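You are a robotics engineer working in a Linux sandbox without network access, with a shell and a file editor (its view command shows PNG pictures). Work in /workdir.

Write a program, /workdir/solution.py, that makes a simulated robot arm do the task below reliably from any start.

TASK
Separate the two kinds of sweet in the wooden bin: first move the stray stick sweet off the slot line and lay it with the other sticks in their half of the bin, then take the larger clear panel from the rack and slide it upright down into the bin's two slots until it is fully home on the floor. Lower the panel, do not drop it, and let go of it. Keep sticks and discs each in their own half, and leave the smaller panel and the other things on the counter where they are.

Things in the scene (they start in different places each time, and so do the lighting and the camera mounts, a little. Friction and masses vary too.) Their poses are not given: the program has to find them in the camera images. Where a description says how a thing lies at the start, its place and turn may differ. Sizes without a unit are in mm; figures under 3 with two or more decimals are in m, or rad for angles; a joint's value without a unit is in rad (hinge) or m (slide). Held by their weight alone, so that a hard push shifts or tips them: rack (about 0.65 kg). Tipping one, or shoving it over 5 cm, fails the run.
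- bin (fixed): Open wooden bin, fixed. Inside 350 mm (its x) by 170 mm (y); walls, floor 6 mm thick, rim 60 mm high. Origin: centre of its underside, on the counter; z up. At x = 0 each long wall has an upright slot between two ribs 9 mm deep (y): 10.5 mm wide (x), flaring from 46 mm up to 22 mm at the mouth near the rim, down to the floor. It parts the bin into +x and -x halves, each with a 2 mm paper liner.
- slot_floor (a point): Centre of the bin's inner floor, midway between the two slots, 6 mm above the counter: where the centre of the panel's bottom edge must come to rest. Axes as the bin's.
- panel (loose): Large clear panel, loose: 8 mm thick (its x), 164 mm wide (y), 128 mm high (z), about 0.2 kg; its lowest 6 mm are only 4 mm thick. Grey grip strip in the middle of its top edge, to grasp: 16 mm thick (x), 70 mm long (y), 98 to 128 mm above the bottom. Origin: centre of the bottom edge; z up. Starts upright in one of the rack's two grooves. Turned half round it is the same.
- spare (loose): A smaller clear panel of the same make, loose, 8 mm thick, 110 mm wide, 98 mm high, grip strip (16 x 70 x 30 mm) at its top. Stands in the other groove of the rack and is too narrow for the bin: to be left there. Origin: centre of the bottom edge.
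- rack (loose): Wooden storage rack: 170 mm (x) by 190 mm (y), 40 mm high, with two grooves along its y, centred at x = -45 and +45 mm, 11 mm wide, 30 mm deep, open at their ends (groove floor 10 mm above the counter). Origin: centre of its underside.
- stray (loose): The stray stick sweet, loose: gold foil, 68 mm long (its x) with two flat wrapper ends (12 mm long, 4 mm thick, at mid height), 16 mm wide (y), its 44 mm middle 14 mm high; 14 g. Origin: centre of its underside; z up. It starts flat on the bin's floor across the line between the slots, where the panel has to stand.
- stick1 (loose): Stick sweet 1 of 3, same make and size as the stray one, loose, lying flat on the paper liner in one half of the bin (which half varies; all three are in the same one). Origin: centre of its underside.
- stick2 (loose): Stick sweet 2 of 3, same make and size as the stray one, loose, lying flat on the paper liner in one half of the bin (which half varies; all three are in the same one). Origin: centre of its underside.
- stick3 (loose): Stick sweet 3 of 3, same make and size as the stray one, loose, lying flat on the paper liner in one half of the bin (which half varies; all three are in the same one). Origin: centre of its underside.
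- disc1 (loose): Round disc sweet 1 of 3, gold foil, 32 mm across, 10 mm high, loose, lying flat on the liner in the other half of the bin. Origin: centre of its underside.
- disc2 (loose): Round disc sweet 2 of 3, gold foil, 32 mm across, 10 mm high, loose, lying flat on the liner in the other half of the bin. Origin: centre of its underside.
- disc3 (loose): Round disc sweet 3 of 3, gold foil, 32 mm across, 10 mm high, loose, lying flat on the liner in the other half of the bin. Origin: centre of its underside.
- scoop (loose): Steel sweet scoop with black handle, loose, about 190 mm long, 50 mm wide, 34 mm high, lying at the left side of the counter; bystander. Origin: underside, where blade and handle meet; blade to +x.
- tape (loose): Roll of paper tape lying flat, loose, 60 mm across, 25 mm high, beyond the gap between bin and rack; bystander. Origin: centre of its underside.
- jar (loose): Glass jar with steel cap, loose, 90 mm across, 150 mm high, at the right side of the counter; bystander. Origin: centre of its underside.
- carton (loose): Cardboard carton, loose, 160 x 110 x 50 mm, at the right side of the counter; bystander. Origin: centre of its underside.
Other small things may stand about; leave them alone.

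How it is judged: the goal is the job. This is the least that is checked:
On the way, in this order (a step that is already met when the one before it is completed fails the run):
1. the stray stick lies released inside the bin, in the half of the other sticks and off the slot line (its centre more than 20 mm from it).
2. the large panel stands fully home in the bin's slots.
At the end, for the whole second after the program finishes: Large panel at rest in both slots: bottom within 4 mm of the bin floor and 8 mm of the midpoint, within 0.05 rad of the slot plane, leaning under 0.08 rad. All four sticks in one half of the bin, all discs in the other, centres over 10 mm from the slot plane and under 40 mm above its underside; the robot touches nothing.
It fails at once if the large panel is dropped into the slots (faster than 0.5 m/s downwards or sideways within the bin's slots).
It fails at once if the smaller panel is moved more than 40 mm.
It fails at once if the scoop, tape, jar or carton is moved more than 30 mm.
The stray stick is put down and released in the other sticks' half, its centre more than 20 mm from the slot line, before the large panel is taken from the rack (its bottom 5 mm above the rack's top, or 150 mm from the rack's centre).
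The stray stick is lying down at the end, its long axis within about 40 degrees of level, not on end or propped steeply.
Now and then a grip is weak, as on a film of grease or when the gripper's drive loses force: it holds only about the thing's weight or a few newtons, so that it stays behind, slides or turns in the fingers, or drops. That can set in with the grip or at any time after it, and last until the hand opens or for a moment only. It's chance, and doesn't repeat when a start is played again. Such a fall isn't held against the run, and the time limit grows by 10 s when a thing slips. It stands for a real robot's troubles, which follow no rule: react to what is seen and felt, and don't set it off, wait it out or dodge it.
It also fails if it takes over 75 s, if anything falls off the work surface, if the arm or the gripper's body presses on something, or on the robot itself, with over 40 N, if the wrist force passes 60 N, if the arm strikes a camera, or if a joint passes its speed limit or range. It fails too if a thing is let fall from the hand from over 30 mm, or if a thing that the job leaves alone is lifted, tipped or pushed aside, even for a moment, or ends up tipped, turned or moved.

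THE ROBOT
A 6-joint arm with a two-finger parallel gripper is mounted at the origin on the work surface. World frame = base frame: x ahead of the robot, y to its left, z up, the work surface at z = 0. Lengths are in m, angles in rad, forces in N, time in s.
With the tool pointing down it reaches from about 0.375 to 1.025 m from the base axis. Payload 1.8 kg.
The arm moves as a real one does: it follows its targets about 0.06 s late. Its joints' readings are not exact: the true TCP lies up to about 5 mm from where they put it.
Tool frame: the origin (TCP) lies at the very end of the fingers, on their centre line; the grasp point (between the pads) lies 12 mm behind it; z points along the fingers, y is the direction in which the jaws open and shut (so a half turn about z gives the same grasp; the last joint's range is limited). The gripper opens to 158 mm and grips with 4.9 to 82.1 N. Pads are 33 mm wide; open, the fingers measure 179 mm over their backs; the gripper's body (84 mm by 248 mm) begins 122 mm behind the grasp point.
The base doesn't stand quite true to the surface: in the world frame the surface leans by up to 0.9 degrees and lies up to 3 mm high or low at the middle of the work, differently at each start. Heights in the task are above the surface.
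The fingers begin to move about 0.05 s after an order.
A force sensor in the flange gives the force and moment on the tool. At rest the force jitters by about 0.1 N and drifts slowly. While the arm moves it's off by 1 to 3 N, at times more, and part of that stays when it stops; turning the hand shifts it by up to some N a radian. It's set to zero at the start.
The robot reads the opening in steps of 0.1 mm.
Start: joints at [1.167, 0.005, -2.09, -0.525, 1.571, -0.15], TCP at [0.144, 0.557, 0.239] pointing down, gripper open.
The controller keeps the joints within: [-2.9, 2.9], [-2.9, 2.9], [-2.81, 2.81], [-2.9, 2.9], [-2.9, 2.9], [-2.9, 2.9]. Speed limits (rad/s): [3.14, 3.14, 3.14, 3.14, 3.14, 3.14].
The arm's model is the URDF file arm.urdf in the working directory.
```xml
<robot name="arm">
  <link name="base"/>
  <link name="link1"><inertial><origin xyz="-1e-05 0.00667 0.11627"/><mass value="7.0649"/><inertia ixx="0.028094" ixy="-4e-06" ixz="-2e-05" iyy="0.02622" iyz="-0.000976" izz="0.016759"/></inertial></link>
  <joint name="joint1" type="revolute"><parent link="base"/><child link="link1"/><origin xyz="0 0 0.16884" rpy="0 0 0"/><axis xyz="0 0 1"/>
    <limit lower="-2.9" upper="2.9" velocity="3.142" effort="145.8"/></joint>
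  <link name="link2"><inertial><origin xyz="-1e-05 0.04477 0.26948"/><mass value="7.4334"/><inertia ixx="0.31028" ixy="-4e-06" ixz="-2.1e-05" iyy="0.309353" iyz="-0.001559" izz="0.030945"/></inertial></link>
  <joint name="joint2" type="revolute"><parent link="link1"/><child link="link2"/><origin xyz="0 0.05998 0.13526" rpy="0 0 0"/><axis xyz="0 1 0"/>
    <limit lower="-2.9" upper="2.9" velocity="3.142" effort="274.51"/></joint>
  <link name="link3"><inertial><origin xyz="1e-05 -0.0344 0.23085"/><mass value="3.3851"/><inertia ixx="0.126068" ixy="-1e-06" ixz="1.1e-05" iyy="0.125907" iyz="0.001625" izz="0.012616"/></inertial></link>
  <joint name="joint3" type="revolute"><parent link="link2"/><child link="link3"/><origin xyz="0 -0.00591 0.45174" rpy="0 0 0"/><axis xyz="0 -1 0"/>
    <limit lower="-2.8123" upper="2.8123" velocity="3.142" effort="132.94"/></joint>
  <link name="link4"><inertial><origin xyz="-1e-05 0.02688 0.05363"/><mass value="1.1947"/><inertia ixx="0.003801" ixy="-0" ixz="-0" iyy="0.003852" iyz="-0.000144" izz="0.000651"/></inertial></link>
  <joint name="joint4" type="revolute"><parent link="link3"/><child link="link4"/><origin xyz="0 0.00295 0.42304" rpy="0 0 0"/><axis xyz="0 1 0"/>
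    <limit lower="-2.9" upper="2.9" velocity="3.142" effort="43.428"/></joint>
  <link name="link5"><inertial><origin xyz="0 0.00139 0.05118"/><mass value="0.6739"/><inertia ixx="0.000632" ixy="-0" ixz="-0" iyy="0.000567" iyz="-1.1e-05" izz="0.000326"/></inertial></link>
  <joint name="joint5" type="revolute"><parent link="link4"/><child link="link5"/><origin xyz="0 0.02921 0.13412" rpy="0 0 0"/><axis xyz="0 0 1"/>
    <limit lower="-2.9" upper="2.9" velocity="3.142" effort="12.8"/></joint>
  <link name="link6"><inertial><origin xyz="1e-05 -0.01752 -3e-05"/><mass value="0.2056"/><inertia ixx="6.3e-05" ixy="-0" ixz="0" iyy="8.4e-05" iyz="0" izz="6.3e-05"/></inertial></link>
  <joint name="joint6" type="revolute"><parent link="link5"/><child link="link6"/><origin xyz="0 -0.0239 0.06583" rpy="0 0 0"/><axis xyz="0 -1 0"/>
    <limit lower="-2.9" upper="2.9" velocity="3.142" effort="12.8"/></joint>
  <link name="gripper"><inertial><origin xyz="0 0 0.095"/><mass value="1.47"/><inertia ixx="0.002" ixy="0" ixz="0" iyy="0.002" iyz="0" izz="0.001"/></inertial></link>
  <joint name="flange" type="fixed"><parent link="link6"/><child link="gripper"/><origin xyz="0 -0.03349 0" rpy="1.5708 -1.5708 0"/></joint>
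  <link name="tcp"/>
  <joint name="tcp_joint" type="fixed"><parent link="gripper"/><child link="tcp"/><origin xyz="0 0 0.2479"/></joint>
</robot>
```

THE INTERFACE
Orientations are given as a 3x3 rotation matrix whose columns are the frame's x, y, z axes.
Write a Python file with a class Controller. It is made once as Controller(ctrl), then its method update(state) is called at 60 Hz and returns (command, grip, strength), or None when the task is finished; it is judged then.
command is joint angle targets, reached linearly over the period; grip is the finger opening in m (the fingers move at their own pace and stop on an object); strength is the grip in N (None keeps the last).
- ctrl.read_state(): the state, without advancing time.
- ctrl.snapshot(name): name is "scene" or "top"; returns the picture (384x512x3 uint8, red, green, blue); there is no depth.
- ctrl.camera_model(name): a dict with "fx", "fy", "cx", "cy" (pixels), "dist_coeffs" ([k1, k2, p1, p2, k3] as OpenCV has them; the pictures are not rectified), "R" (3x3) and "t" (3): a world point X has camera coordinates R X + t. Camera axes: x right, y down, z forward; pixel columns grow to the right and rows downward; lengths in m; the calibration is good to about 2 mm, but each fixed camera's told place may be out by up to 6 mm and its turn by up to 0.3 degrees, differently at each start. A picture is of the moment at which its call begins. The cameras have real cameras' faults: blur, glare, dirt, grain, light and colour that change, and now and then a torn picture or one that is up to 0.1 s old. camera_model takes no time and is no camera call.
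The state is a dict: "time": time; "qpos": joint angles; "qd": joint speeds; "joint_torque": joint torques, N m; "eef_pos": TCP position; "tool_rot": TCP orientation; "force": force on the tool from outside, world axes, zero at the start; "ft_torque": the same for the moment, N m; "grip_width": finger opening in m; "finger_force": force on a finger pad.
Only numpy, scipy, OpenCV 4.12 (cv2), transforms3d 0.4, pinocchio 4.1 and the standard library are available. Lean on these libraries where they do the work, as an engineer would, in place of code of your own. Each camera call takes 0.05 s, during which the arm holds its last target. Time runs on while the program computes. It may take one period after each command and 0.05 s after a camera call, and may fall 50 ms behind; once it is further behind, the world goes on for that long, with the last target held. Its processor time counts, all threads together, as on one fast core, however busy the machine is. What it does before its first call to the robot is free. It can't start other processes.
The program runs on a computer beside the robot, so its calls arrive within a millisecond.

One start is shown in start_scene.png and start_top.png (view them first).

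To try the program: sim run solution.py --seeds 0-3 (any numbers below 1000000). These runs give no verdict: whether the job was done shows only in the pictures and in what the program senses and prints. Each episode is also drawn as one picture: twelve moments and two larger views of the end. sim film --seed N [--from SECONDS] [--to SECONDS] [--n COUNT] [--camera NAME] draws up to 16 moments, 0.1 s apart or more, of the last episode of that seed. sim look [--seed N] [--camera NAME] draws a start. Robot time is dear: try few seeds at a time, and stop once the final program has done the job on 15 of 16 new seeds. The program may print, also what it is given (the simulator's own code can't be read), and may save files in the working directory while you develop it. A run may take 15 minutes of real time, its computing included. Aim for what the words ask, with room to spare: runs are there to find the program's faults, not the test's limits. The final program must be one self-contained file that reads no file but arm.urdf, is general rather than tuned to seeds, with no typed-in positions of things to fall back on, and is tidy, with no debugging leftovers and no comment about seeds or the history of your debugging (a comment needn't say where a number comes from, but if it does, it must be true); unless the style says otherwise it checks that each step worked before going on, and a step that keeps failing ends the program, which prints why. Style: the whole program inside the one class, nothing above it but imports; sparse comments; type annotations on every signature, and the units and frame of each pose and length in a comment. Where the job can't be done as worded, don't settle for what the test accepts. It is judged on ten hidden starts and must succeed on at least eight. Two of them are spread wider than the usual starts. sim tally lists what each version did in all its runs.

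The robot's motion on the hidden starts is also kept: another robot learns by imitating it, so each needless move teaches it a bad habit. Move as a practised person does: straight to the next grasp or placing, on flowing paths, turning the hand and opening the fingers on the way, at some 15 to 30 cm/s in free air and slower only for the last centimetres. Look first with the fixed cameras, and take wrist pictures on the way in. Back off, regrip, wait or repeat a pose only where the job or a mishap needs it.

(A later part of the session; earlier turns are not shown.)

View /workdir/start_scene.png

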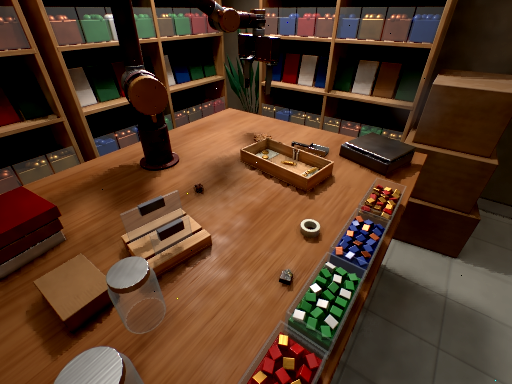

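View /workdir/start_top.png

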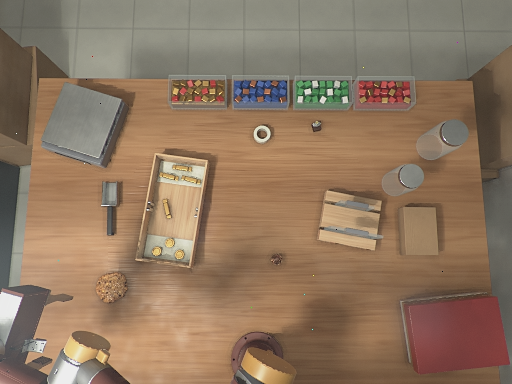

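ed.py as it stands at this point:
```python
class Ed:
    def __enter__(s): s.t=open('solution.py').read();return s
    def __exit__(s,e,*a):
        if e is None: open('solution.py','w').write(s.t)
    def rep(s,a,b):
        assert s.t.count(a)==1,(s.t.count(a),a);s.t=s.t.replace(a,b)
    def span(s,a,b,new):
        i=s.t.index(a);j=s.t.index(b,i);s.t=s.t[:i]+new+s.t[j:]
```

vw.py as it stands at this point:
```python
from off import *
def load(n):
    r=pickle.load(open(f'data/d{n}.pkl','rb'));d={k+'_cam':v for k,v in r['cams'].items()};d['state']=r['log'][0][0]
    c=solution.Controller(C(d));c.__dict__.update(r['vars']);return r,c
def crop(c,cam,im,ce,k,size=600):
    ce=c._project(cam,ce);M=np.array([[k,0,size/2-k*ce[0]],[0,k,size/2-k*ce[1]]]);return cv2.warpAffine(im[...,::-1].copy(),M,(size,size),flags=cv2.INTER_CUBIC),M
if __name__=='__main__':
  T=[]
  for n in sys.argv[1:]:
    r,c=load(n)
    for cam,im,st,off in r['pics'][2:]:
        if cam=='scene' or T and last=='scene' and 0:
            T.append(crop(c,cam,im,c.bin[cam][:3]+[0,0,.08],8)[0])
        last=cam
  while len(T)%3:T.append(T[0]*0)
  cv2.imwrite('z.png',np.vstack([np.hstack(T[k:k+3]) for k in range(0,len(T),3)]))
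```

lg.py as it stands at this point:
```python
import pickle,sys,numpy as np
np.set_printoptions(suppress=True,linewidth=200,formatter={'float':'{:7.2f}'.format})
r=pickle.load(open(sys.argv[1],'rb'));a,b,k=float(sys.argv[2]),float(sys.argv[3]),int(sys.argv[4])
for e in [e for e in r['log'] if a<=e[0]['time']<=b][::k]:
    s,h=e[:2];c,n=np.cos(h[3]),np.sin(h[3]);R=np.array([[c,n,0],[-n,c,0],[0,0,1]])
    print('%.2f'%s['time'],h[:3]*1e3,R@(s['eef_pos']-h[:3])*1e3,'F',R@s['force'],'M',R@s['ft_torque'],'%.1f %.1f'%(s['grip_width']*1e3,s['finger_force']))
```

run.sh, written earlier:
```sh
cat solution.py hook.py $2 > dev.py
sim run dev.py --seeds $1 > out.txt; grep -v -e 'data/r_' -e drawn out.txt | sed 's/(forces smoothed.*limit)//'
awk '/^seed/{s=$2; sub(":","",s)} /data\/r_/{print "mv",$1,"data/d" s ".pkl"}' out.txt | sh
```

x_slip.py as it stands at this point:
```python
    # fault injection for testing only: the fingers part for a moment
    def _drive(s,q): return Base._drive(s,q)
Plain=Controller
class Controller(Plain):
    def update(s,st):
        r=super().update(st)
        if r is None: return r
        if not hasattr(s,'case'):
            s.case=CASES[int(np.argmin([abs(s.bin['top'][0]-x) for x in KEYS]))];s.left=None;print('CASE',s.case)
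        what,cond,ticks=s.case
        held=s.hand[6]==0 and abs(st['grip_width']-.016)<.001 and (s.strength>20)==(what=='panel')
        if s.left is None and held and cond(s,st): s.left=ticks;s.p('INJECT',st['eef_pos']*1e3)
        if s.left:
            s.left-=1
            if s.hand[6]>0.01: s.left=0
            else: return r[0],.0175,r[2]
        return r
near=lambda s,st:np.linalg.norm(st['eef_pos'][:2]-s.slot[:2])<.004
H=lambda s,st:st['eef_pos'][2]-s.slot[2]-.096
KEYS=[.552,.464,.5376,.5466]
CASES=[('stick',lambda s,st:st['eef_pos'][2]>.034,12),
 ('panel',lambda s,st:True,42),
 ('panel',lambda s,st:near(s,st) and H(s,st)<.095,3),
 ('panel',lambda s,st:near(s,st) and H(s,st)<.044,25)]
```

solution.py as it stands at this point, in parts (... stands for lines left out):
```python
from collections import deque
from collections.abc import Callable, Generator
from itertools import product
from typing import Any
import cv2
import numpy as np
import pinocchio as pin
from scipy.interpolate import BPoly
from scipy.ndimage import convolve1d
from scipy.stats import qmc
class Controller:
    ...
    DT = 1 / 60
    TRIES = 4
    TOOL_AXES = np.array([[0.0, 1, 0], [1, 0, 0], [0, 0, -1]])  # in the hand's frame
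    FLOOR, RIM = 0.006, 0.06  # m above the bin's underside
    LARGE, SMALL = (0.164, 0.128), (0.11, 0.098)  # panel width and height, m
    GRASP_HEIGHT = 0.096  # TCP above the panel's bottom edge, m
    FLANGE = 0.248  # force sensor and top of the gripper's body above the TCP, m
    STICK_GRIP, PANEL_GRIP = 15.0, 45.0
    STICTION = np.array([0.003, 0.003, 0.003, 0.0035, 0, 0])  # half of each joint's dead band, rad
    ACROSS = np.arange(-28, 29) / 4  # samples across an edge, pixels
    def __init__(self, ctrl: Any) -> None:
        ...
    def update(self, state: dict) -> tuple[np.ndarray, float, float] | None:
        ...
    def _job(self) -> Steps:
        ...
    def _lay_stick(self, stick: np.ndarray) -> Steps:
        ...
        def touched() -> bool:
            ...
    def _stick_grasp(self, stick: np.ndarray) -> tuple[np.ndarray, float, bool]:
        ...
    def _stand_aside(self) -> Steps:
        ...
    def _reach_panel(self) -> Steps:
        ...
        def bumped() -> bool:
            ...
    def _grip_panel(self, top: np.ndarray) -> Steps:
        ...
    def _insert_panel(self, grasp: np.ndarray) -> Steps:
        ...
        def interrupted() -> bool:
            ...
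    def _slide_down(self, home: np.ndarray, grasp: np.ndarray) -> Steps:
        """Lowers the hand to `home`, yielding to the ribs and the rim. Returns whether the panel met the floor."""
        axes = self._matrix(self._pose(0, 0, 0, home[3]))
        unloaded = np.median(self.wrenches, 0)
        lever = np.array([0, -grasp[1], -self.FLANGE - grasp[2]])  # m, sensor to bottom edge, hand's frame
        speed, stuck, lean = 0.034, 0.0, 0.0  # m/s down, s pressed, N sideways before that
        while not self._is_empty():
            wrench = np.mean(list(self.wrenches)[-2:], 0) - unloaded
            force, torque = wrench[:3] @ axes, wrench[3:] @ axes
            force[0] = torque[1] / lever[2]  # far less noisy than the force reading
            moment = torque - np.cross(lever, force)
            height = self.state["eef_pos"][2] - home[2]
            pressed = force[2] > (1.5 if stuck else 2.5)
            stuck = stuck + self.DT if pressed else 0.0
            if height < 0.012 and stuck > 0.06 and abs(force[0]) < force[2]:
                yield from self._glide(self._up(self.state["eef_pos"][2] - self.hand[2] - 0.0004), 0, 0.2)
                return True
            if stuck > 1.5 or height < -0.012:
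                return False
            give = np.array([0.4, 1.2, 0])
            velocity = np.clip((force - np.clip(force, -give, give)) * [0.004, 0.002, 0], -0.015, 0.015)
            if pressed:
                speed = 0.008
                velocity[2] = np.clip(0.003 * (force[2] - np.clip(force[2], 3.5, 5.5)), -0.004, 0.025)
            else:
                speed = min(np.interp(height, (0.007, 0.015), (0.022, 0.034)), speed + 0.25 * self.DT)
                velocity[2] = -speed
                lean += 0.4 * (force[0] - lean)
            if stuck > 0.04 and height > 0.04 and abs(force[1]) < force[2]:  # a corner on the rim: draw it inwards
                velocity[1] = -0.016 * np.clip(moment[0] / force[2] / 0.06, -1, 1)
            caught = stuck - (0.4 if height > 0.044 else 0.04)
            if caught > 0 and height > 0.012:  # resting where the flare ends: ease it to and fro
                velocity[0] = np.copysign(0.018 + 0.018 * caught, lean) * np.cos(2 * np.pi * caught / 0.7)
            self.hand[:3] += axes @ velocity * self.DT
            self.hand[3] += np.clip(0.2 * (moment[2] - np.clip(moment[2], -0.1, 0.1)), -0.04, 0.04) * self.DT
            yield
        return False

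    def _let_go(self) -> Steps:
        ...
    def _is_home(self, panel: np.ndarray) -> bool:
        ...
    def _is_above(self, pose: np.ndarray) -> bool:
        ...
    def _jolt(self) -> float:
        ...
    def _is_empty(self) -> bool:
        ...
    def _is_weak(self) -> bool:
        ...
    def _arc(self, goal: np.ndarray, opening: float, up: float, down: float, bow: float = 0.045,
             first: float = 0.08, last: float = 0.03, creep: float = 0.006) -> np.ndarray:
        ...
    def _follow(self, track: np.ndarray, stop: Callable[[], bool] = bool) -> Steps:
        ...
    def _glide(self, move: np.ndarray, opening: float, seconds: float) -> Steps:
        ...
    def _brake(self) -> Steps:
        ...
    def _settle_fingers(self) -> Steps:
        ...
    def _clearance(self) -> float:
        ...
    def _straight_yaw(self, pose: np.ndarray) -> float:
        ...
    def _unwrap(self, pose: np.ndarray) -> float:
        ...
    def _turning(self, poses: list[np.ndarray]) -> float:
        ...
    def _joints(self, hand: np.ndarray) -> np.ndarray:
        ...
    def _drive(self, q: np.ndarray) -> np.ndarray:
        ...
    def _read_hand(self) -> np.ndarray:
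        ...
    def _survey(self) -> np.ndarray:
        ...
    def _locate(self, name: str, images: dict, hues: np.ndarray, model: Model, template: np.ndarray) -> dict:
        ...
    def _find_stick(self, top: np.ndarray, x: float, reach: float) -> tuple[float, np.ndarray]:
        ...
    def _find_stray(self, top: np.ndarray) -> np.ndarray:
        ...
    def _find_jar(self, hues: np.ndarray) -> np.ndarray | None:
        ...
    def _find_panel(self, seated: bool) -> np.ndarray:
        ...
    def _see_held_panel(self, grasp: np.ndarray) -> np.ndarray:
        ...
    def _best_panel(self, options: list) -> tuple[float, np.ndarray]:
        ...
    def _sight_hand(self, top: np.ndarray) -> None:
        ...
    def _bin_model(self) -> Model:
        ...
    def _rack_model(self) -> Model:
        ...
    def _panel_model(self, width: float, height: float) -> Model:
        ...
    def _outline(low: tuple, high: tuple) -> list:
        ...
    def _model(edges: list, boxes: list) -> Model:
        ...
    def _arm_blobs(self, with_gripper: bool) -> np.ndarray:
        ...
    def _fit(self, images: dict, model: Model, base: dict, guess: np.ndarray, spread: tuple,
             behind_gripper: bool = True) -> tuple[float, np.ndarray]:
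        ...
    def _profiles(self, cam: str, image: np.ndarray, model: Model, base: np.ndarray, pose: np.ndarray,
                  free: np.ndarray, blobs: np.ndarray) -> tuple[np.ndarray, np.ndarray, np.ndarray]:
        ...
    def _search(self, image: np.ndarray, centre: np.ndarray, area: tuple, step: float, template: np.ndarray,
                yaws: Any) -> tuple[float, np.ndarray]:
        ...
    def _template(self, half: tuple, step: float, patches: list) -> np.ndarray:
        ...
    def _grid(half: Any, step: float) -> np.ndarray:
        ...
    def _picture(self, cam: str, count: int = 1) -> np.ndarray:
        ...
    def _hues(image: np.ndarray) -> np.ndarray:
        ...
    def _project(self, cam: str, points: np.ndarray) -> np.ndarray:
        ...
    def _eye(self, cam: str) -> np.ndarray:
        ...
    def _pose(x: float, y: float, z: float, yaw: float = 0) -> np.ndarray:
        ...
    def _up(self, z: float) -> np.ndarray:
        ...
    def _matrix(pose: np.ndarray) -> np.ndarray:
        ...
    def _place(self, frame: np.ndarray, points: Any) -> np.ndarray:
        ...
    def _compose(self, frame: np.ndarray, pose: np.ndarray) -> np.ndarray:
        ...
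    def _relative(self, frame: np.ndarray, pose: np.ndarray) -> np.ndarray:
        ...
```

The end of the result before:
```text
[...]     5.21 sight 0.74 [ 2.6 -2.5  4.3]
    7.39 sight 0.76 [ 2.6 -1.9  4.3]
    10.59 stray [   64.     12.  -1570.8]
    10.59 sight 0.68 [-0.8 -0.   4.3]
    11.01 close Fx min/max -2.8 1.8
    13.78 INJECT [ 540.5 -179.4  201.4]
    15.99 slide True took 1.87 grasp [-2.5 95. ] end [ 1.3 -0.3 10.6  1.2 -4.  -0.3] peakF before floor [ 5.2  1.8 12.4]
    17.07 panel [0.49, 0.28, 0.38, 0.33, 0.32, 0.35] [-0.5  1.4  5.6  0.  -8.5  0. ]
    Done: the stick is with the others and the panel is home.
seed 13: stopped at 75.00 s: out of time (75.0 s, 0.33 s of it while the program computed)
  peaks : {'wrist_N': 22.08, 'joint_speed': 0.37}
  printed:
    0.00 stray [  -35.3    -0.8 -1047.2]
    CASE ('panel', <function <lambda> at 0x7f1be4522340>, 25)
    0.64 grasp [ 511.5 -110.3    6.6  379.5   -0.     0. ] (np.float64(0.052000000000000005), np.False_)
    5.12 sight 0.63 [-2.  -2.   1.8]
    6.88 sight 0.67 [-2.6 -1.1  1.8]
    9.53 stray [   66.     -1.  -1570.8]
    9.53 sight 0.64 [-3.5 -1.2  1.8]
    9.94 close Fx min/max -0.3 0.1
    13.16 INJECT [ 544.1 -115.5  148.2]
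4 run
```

```bash
cd /workdir; sim film --seed 13 --from 13 --to 19 --n 8 --camera scene
```

```text
picture: /workdir/pics/part_0_13.png
```

View /workdir/pics/part_0_13.png

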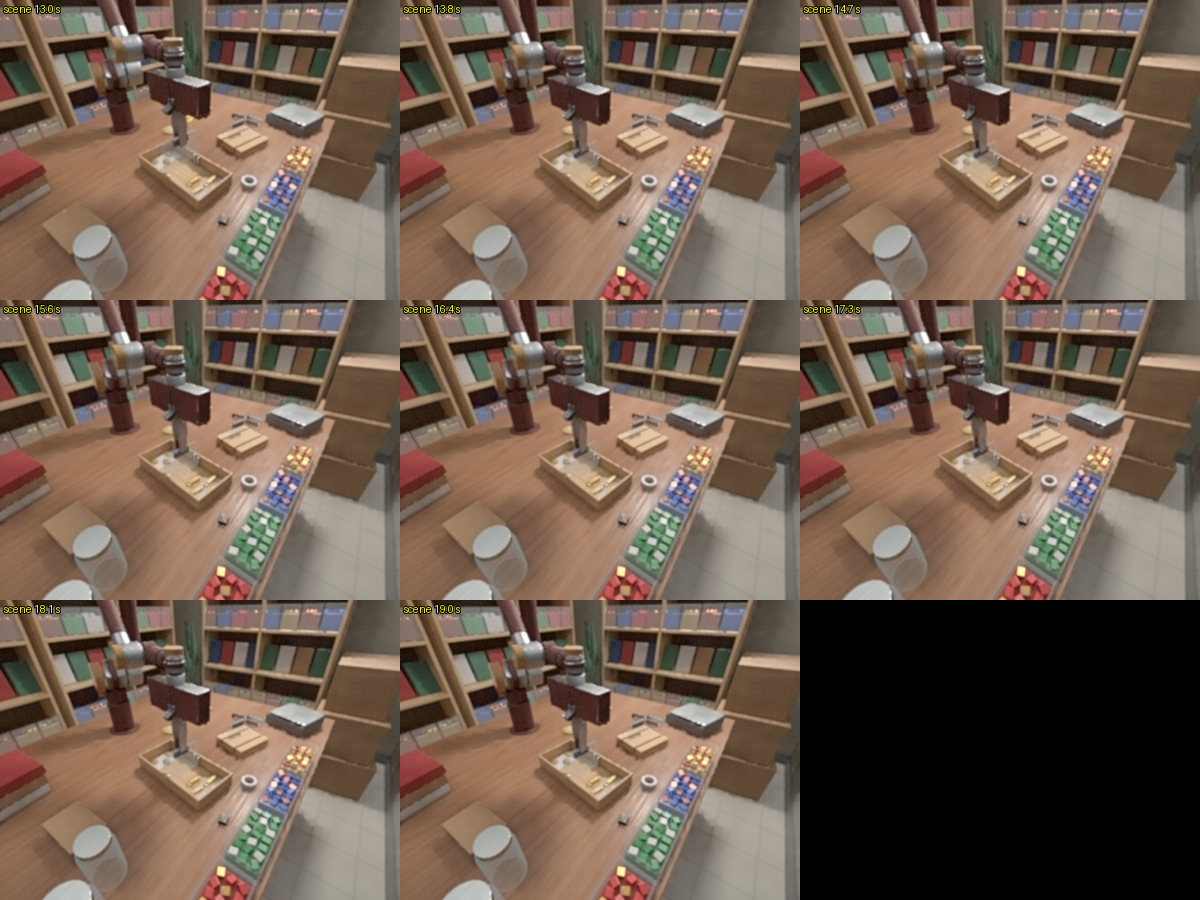

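```bash
cd /workdir; python3 - <<'E'
from ed import *
with Ed() as e:
    e.rep("speed, stuck, lean = 0.034, 0.0, 0.0  # m/s down, s pressed, N sideways before that","""speed, lean = 0.034, 0.0  # m/s down; N from the flare, while still moving
        mark, stuck = np.inf, 0.0  # height (m) of the last progress; s held up since then""")
    e.rep("""            stuck = stuck + self.DT if pressed else 0.0
            if height < 0.012 and stuck > 0.06 and""","""            if height < mark - 0.0015:
                mark, stuck = height, 0.0
            elif pressed or stuck:
                stuck += self.DT
            if pressed and height < 0.012 and stuck > 0.06 and""")
    e.rep("if stuck > 0.04 and height > 0.04","if pressed and stuck > 0.04 and height > 0.04")
    e.rep("if caught > 0 and height","if pressed and caught > 0 and height")
    e.rep("                lean += 0.4 * (force[0] - lean)","                lean += 0.4 * (force[0] - lean) * (not stuck)")
E
cat > t13.py <<'E'
from vw import *
T=[]
for n in (12,5,11):
    r,c=load(n)
    for k in (0,4):
        cam,im,st,off=r['pics'][k];p=c._find_stray(im.astype(np.float32));o,M=crop(c,'top',im,p[:3],10,400)
        for q in c._project('top',c._place(p,[(x,y,0) for x in(-.034,.034) for y in(-.008,.008)]))*10+M[:,2]: cv2.circle(o,tuple(q.round().astype(int)),2,(0,255,0),-1)
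        T.append(o)
    p=c._find_stray(r['pics'][0][1].astype(np.float32))
    for k in(2,3):
        c.state=r['pics'][k][2];c.offset=r['pics'][k+1][3];h=c._read_hand()-c.offset
        print(n,k,c._relative(h,p)[:2]*1e3 if k==2 else c._relative(c.bin['top'],h)[:2]*1e3)
cv2.imwrite('z.png',np.vstack([np.hstack(T[0::2]),np.hstack(T[1::2])]))
E
python3 t13.py;  python3 lg.py data/d12.pkl 4.8 5.8 4
```

View /workdir/z.png

```text
12 2 [0.3 3.8]
12 3 [67.6  1.8]
5 2 [-1.5  4.1]
5 3 [65.1  1.9]
11 2 [-1.5  8.1]
11 3 [-67.2   0.9]
4.81 [ 510.86 -160.98   13.29] [   1.34    0.53    2.14] F [  -1.57    0.15   -0.00] M [   0.03   -0.14    0.01] 52.0 0.0
4.88 [ 510.86 -160.98   11.69] [   1.34    0.41    2.00] F [  -1.19    0.16   -0.01] M [   0.05   -0.13    0.02] 52.0 0.0
4.94 [ 510.86 -160.98   10.09] [   1.33    0.30    1.86] F [  -2.10   -0.01    0.20] M [   0.05   -0.12    0.02] 52.0 0.0
5.01 [ 510.86 -160.98   12.17] [   1.32    0.33   -1.15] F [  -3.05   -7.24   11.50] M [  -1.69    0.00   -0.10] 52.0 5.0
5.08 [ 510.86 -160.98   13.47] [   1.33    0.40   -1.74] F [  -1.83    0.58   -1.70] M [   0.03   -0.02    0.01] 51.3 0.0
5.14 [ 510.86 -160.98   14.77] [   1.21    1.25   -0.91] F [  -1.96    0.47    1.07] M [   0.14   -0.06    0.01] 43.3 0.0
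5.21 [ 510.86 -160.98   14.97] [   1.20   -0.50   -1.23] F [  -1.59   -0.68   -0.73] M [  -0.08   -0.11    0.01] 30.0 0.0
5.33 [ 510.86 -160.98   14.97] [   1.09   -0.28   -0.53] F [  -1.82    0.06    0.02] M [   0.05   -0.12    0.01] 15.9 15.0
5.39 [ 510.86 -160.98   15.12] [   1.29   -0.69   -0.93] F [  -1.21    0.08   -0.89] M [   0.02   -0.15    0.02] 15.9 15.0
5.46 [ 510.86 -160.98   16.30] [   0.93   -0.67   -1.88] F [  -1.34    0.16   -0.50] M [   0.04   -0.14    0.02] 15.9 15.0
5.53 [ 510.87 -160.99   19.73] [   0.51   -1.13   -4.55] F [  -1.78    0.58   -1.33] M [   0.05   -0.13    0.01] 15.9 15.0
5.59 [ 511.24 -161.11   25.61] [   0.30   -2.11   -7.78] F [  -1.10    0.11   -2.33] M [  -0.03   -0.16    0.02] 15.9 15.0
5.66 [ 512.91 -161.66   32.13] [  -0.05   -2.85   -8.01] F [  -1.02   -0.43   -2.10] M [  -0.04   -0.21    0.01] 15.9 15.0
5.72 [ 516.58 -162.87   37.03] [  -1.45   -3.67   -4.86] F [  -0.82   -1.07   -0.17] M [  -0.06   -0.22    0.01] 15.9 15.0
5.79 [ 521.91 -164.63   39.61] [  -4.33   -3.97   -0.88] F [  -3.31    0.23    0.82] M [  -0.03    0.01   -0.01] 15.9 15.0
```

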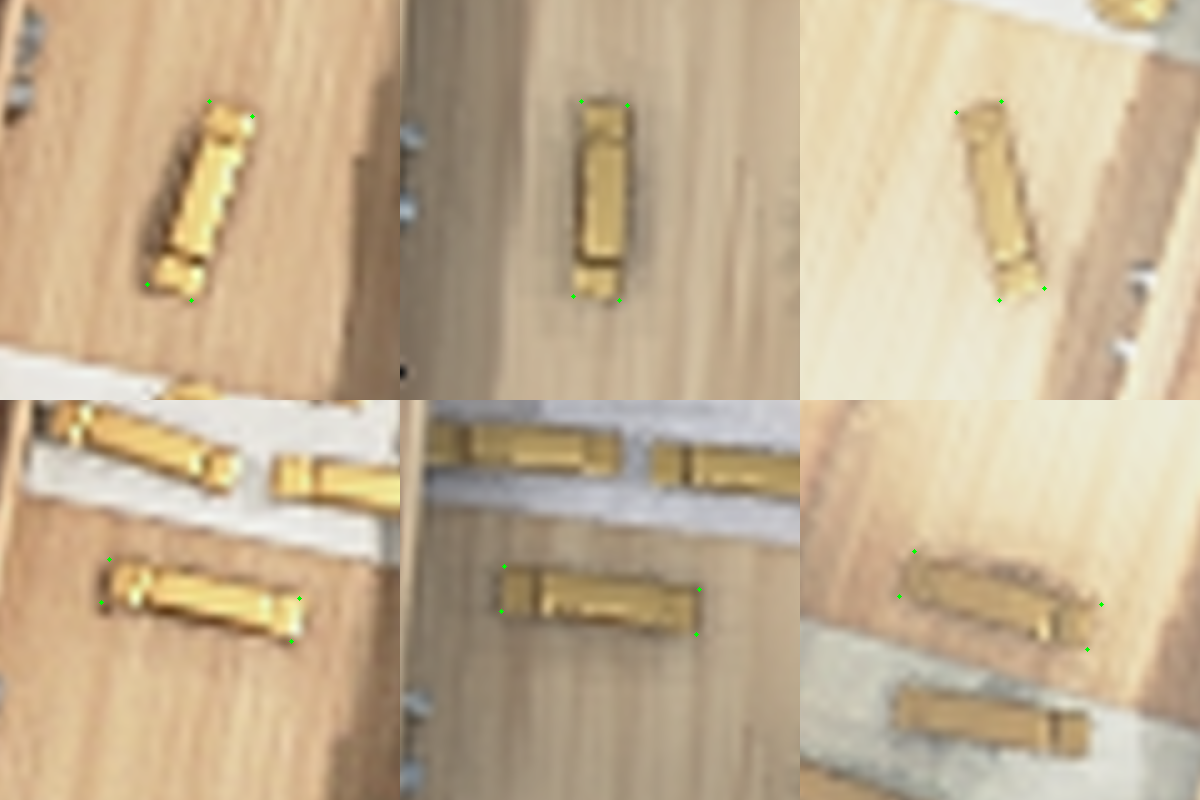

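```bash
cd /workdir; python3 - <<'E'
s=open('x_slip.py').read()
s=s[:s.index('KEYS=[')].replace("s.bin['top'][0]-x","s.bin['top'][1]-x").replace("print('CASE',s.case)","pass")+'''KEYS=[-.115,-.212,.228,-.355,.193]
CASES=[('panel',lambda s,st:near(s,st) and H(s,st)<.044,25),
 ('panel',lambda s,st:near(s,st) and H(s,st)<.095,4),
 ('panel',lambda s,st:H(s,st)>.034,25),
 ('panel',lambda s,st:near(s,st) and H(s,st)<.066,25),
 ('aim',lambda s,st:False,0)]
def _ip(s,g):
    if s.case[0]=='aim': s.slot=s._compose(s.slot,s._pose(.005,-.007,0))
    return (yield from Plain._insert_panel(s,g))
Controller._insert_panel=_ip
'''
open('x_slip.py','w').write(s)
E
sh run.sh 13-17 x_slip.py
```

```text
seed 13: ran (16.47 s, 0.27 s of it while the program computed)
  peaks : {'wrist_N': 26.72, 'joint_speed': 0.37}
  printed:
    0.00 stray [  -35.3    -0.8 -1047.2]
    0.58 grasp [ 511.5 -110.3    6.6  379.5   -0.     0. ] (np.float64(0.052000000000000005), np.False_)
    5.07 sight 0.62 [-2.1 -1.8  1.8]
    6.82 sight 0.65 [-2.5 -1.3  1.8]
    9.47 stray [   65.     -2.  -1535.9]
    9.47 sight 0.64 [-3.6 -1.4  1.8]
    9.88 close Fx min/max -0.3 0.6
    13.12 INJECT [ 544.2 -115.5  147.9]
    13.73 slide False took 1.23 grasp [ 0.6 95.6] end [ 3.5 -0.8 32.9 -0.5 -6.4 -0.5] peakF before floor [1.4 0.9 2.9]
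    The panel slipped from the fingers.
    14.97 panel [0.57, 0.38, 0.38, 0.34, 0.36, 0.36] [-2.  -1.9  6.2  0.  77.6  0. ]
    Done: the stick is with the others and the panel is home.
seed 14: ran (19.23 s, 0.38 s of it while the program computed)
  peaks : {'wrist_N': 10.56, 'joint_speed': 0.52}
  printed:
    0.00 stray [  2.   -3.2 349.1]
    0.70 grasp [  547.8  -214.7     8.9 -1004.3     0.      0. ] (np.float64(0.052000000000000005), np.False_)
    5.57 sight 0.66 [ 3.5 -4.6  1.6]
    7.48 sight 0.66 [ 3.7 -5.4  1.6]
    10.02 stray [   65.      6.  -1570.8]
    10.02 sight 0.69 [ 3.6 -4.3  1.6]
    10.43 close Fx min/max -2.0 1.3
    12.57 INJECT [ 547.8 -215.5  199.1]
    16.25 slide False took 3.32 grasp [-0.8 96.1] end [-1.8 -0.1 26.2 -0.1 -0.9 -0.3] peakF before floor [ 4.6  3.5 13.2]
    The panel does not go down as expected; looking at it.
    16.40 sight 0.60 [ 3.1 -5.1  1.6]
    16.40 panel [0.37, 0.42, 0.45, 0.47, 0.42, 0.43] [-0.   0.4  5.  -1.2  0.9 -2. ]
    17.73 panel [0.5, 0.38, 0.42, 0.45, 0.42, 0.41] [ 0.1  0.6  4.9  0.  -1.  -0. ]
    Done: the stick is with the others and the panel is home.
seed 15: ran (12.25 s, 0.17 s of it while the program computed)
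  peaks : {'wrist_N': 10.56, 'joint_speed': 0.25}
  printed:
    0.00 stray [   19.1     9.9 -1640.6]
    0.48 grasp [ 529.4  232.     5.5 -344.     0.     0. ] (np.float64(0.052000000000000005), np.False_)
    3.98 sight 0.73 [ 1.4 -1.3  3.3]
    5.60 sight 0.73 [ 1.5 -1.3  3.3]
    8.48 stray [  -69.      2.  -1570.8]
    8.48 sight 0.73 [ 1.5 -2.1  3.3]
    8.90 close Fx min/max -1.8 0.3
    9.50 INJECT [ 604.3 -160.6  139.7]
    10.08 slide False took 0.02 grasp [ 0.2 96.2] end [ 151.  -262.7  123.1  -23.1   -5.7    0.3] peakF before floor None
    The panel slipped from the fingers.
    10.55 panel [0.29, 0.37, 0.21, 0.23, 0.22, 0.22] [ 201.3 -362.4    3.5  -41.4    0.     0. ]
    10.55 panel [0.27, 0.37, 0.2, 0.22, 0.16, 0.22] [ 201.4 -362.8    3.5  -41.4    0.     0. ]
    Stopped: the panel no longer stands upright in the rack or the bin
seed 16: ran (16.62 s, 0.23 s of it while the program computed)
  peaks : {'wrist_N': 12.17, 'joint_speed': 0.45}
  printed:
    0.00 stray [ -2.6 -17.7 628.3]
    0.54 grasp [  456.7  -371.     12.7 -1035.6     0.      0. ] (np.float64(0.052000000000000005), np.False_)
    5.79 sight 0.73 [6.1 4.2 1.7]
    7.61 sight 0.76 [6.5 4.1 1.7]
    10.62 stray [   65.     11.  -1570.8]
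    10.62 sight 0.73 [4.6 6.6 1.7]
    11.04 close Fx min/max -0.5 0.3
    14.07 INJECT [ 468.3 -351.4  176.1]
    14.66 slide False took 0.58 grasp [-3.  95.5] end [ 0.5 -0.7 52.9 -0.6 -1.8 -1.6] peakF before floor [1.7 0.9 3. ]
    The panel slipped from the fingers.
    15.12 panel [0.62, 0.25, 0.39, 0.38, 0.35, 0.39] [ -0.4   2.6   5.9   0.  -56.4  -0. ]
    Done: the stick is with the others and the panel is home.
seed 17: ran (18.27 s, 0.21 s of it while the program computed)
  peaks : {'wrist_N': 16.16, 'joint_speed': 0.51}
  printed:
    0.00 stray [ -18.   -25.3 -488.7]
    0.47 grasp [ 527.8  169.2    9.  1001.4   -0.     0. ] (np.float64(0.04906709865123131), np.False_)
    4.22 sight 0.68 [ 7.4 -3.9  3. ]
    6.14 sight 0.73 [ 7.9 -3.6  3. ]
    9.12 stray [   63.    -12.  -1570.8]
    9.12 sight 0.62 [ 8.4 -5.9  3. ]
    9.54 close Fx min/max -0.4 0.7
    15.64 slide True took 3.18 grasp [ 1.1 96. ] end [-2.6  9.   2.4 -1.8 -3.1  0.8] peakF before floor [3.2 3.7 9.8]
    16.73 panel [0.6, 0.34, 0.44, 0.46, 0.45, 0.46] [-0.1 -0.7  6.6 -0.   2.8  0. ]
    Done: the stick is with the others and the panel is home.
5 run
```

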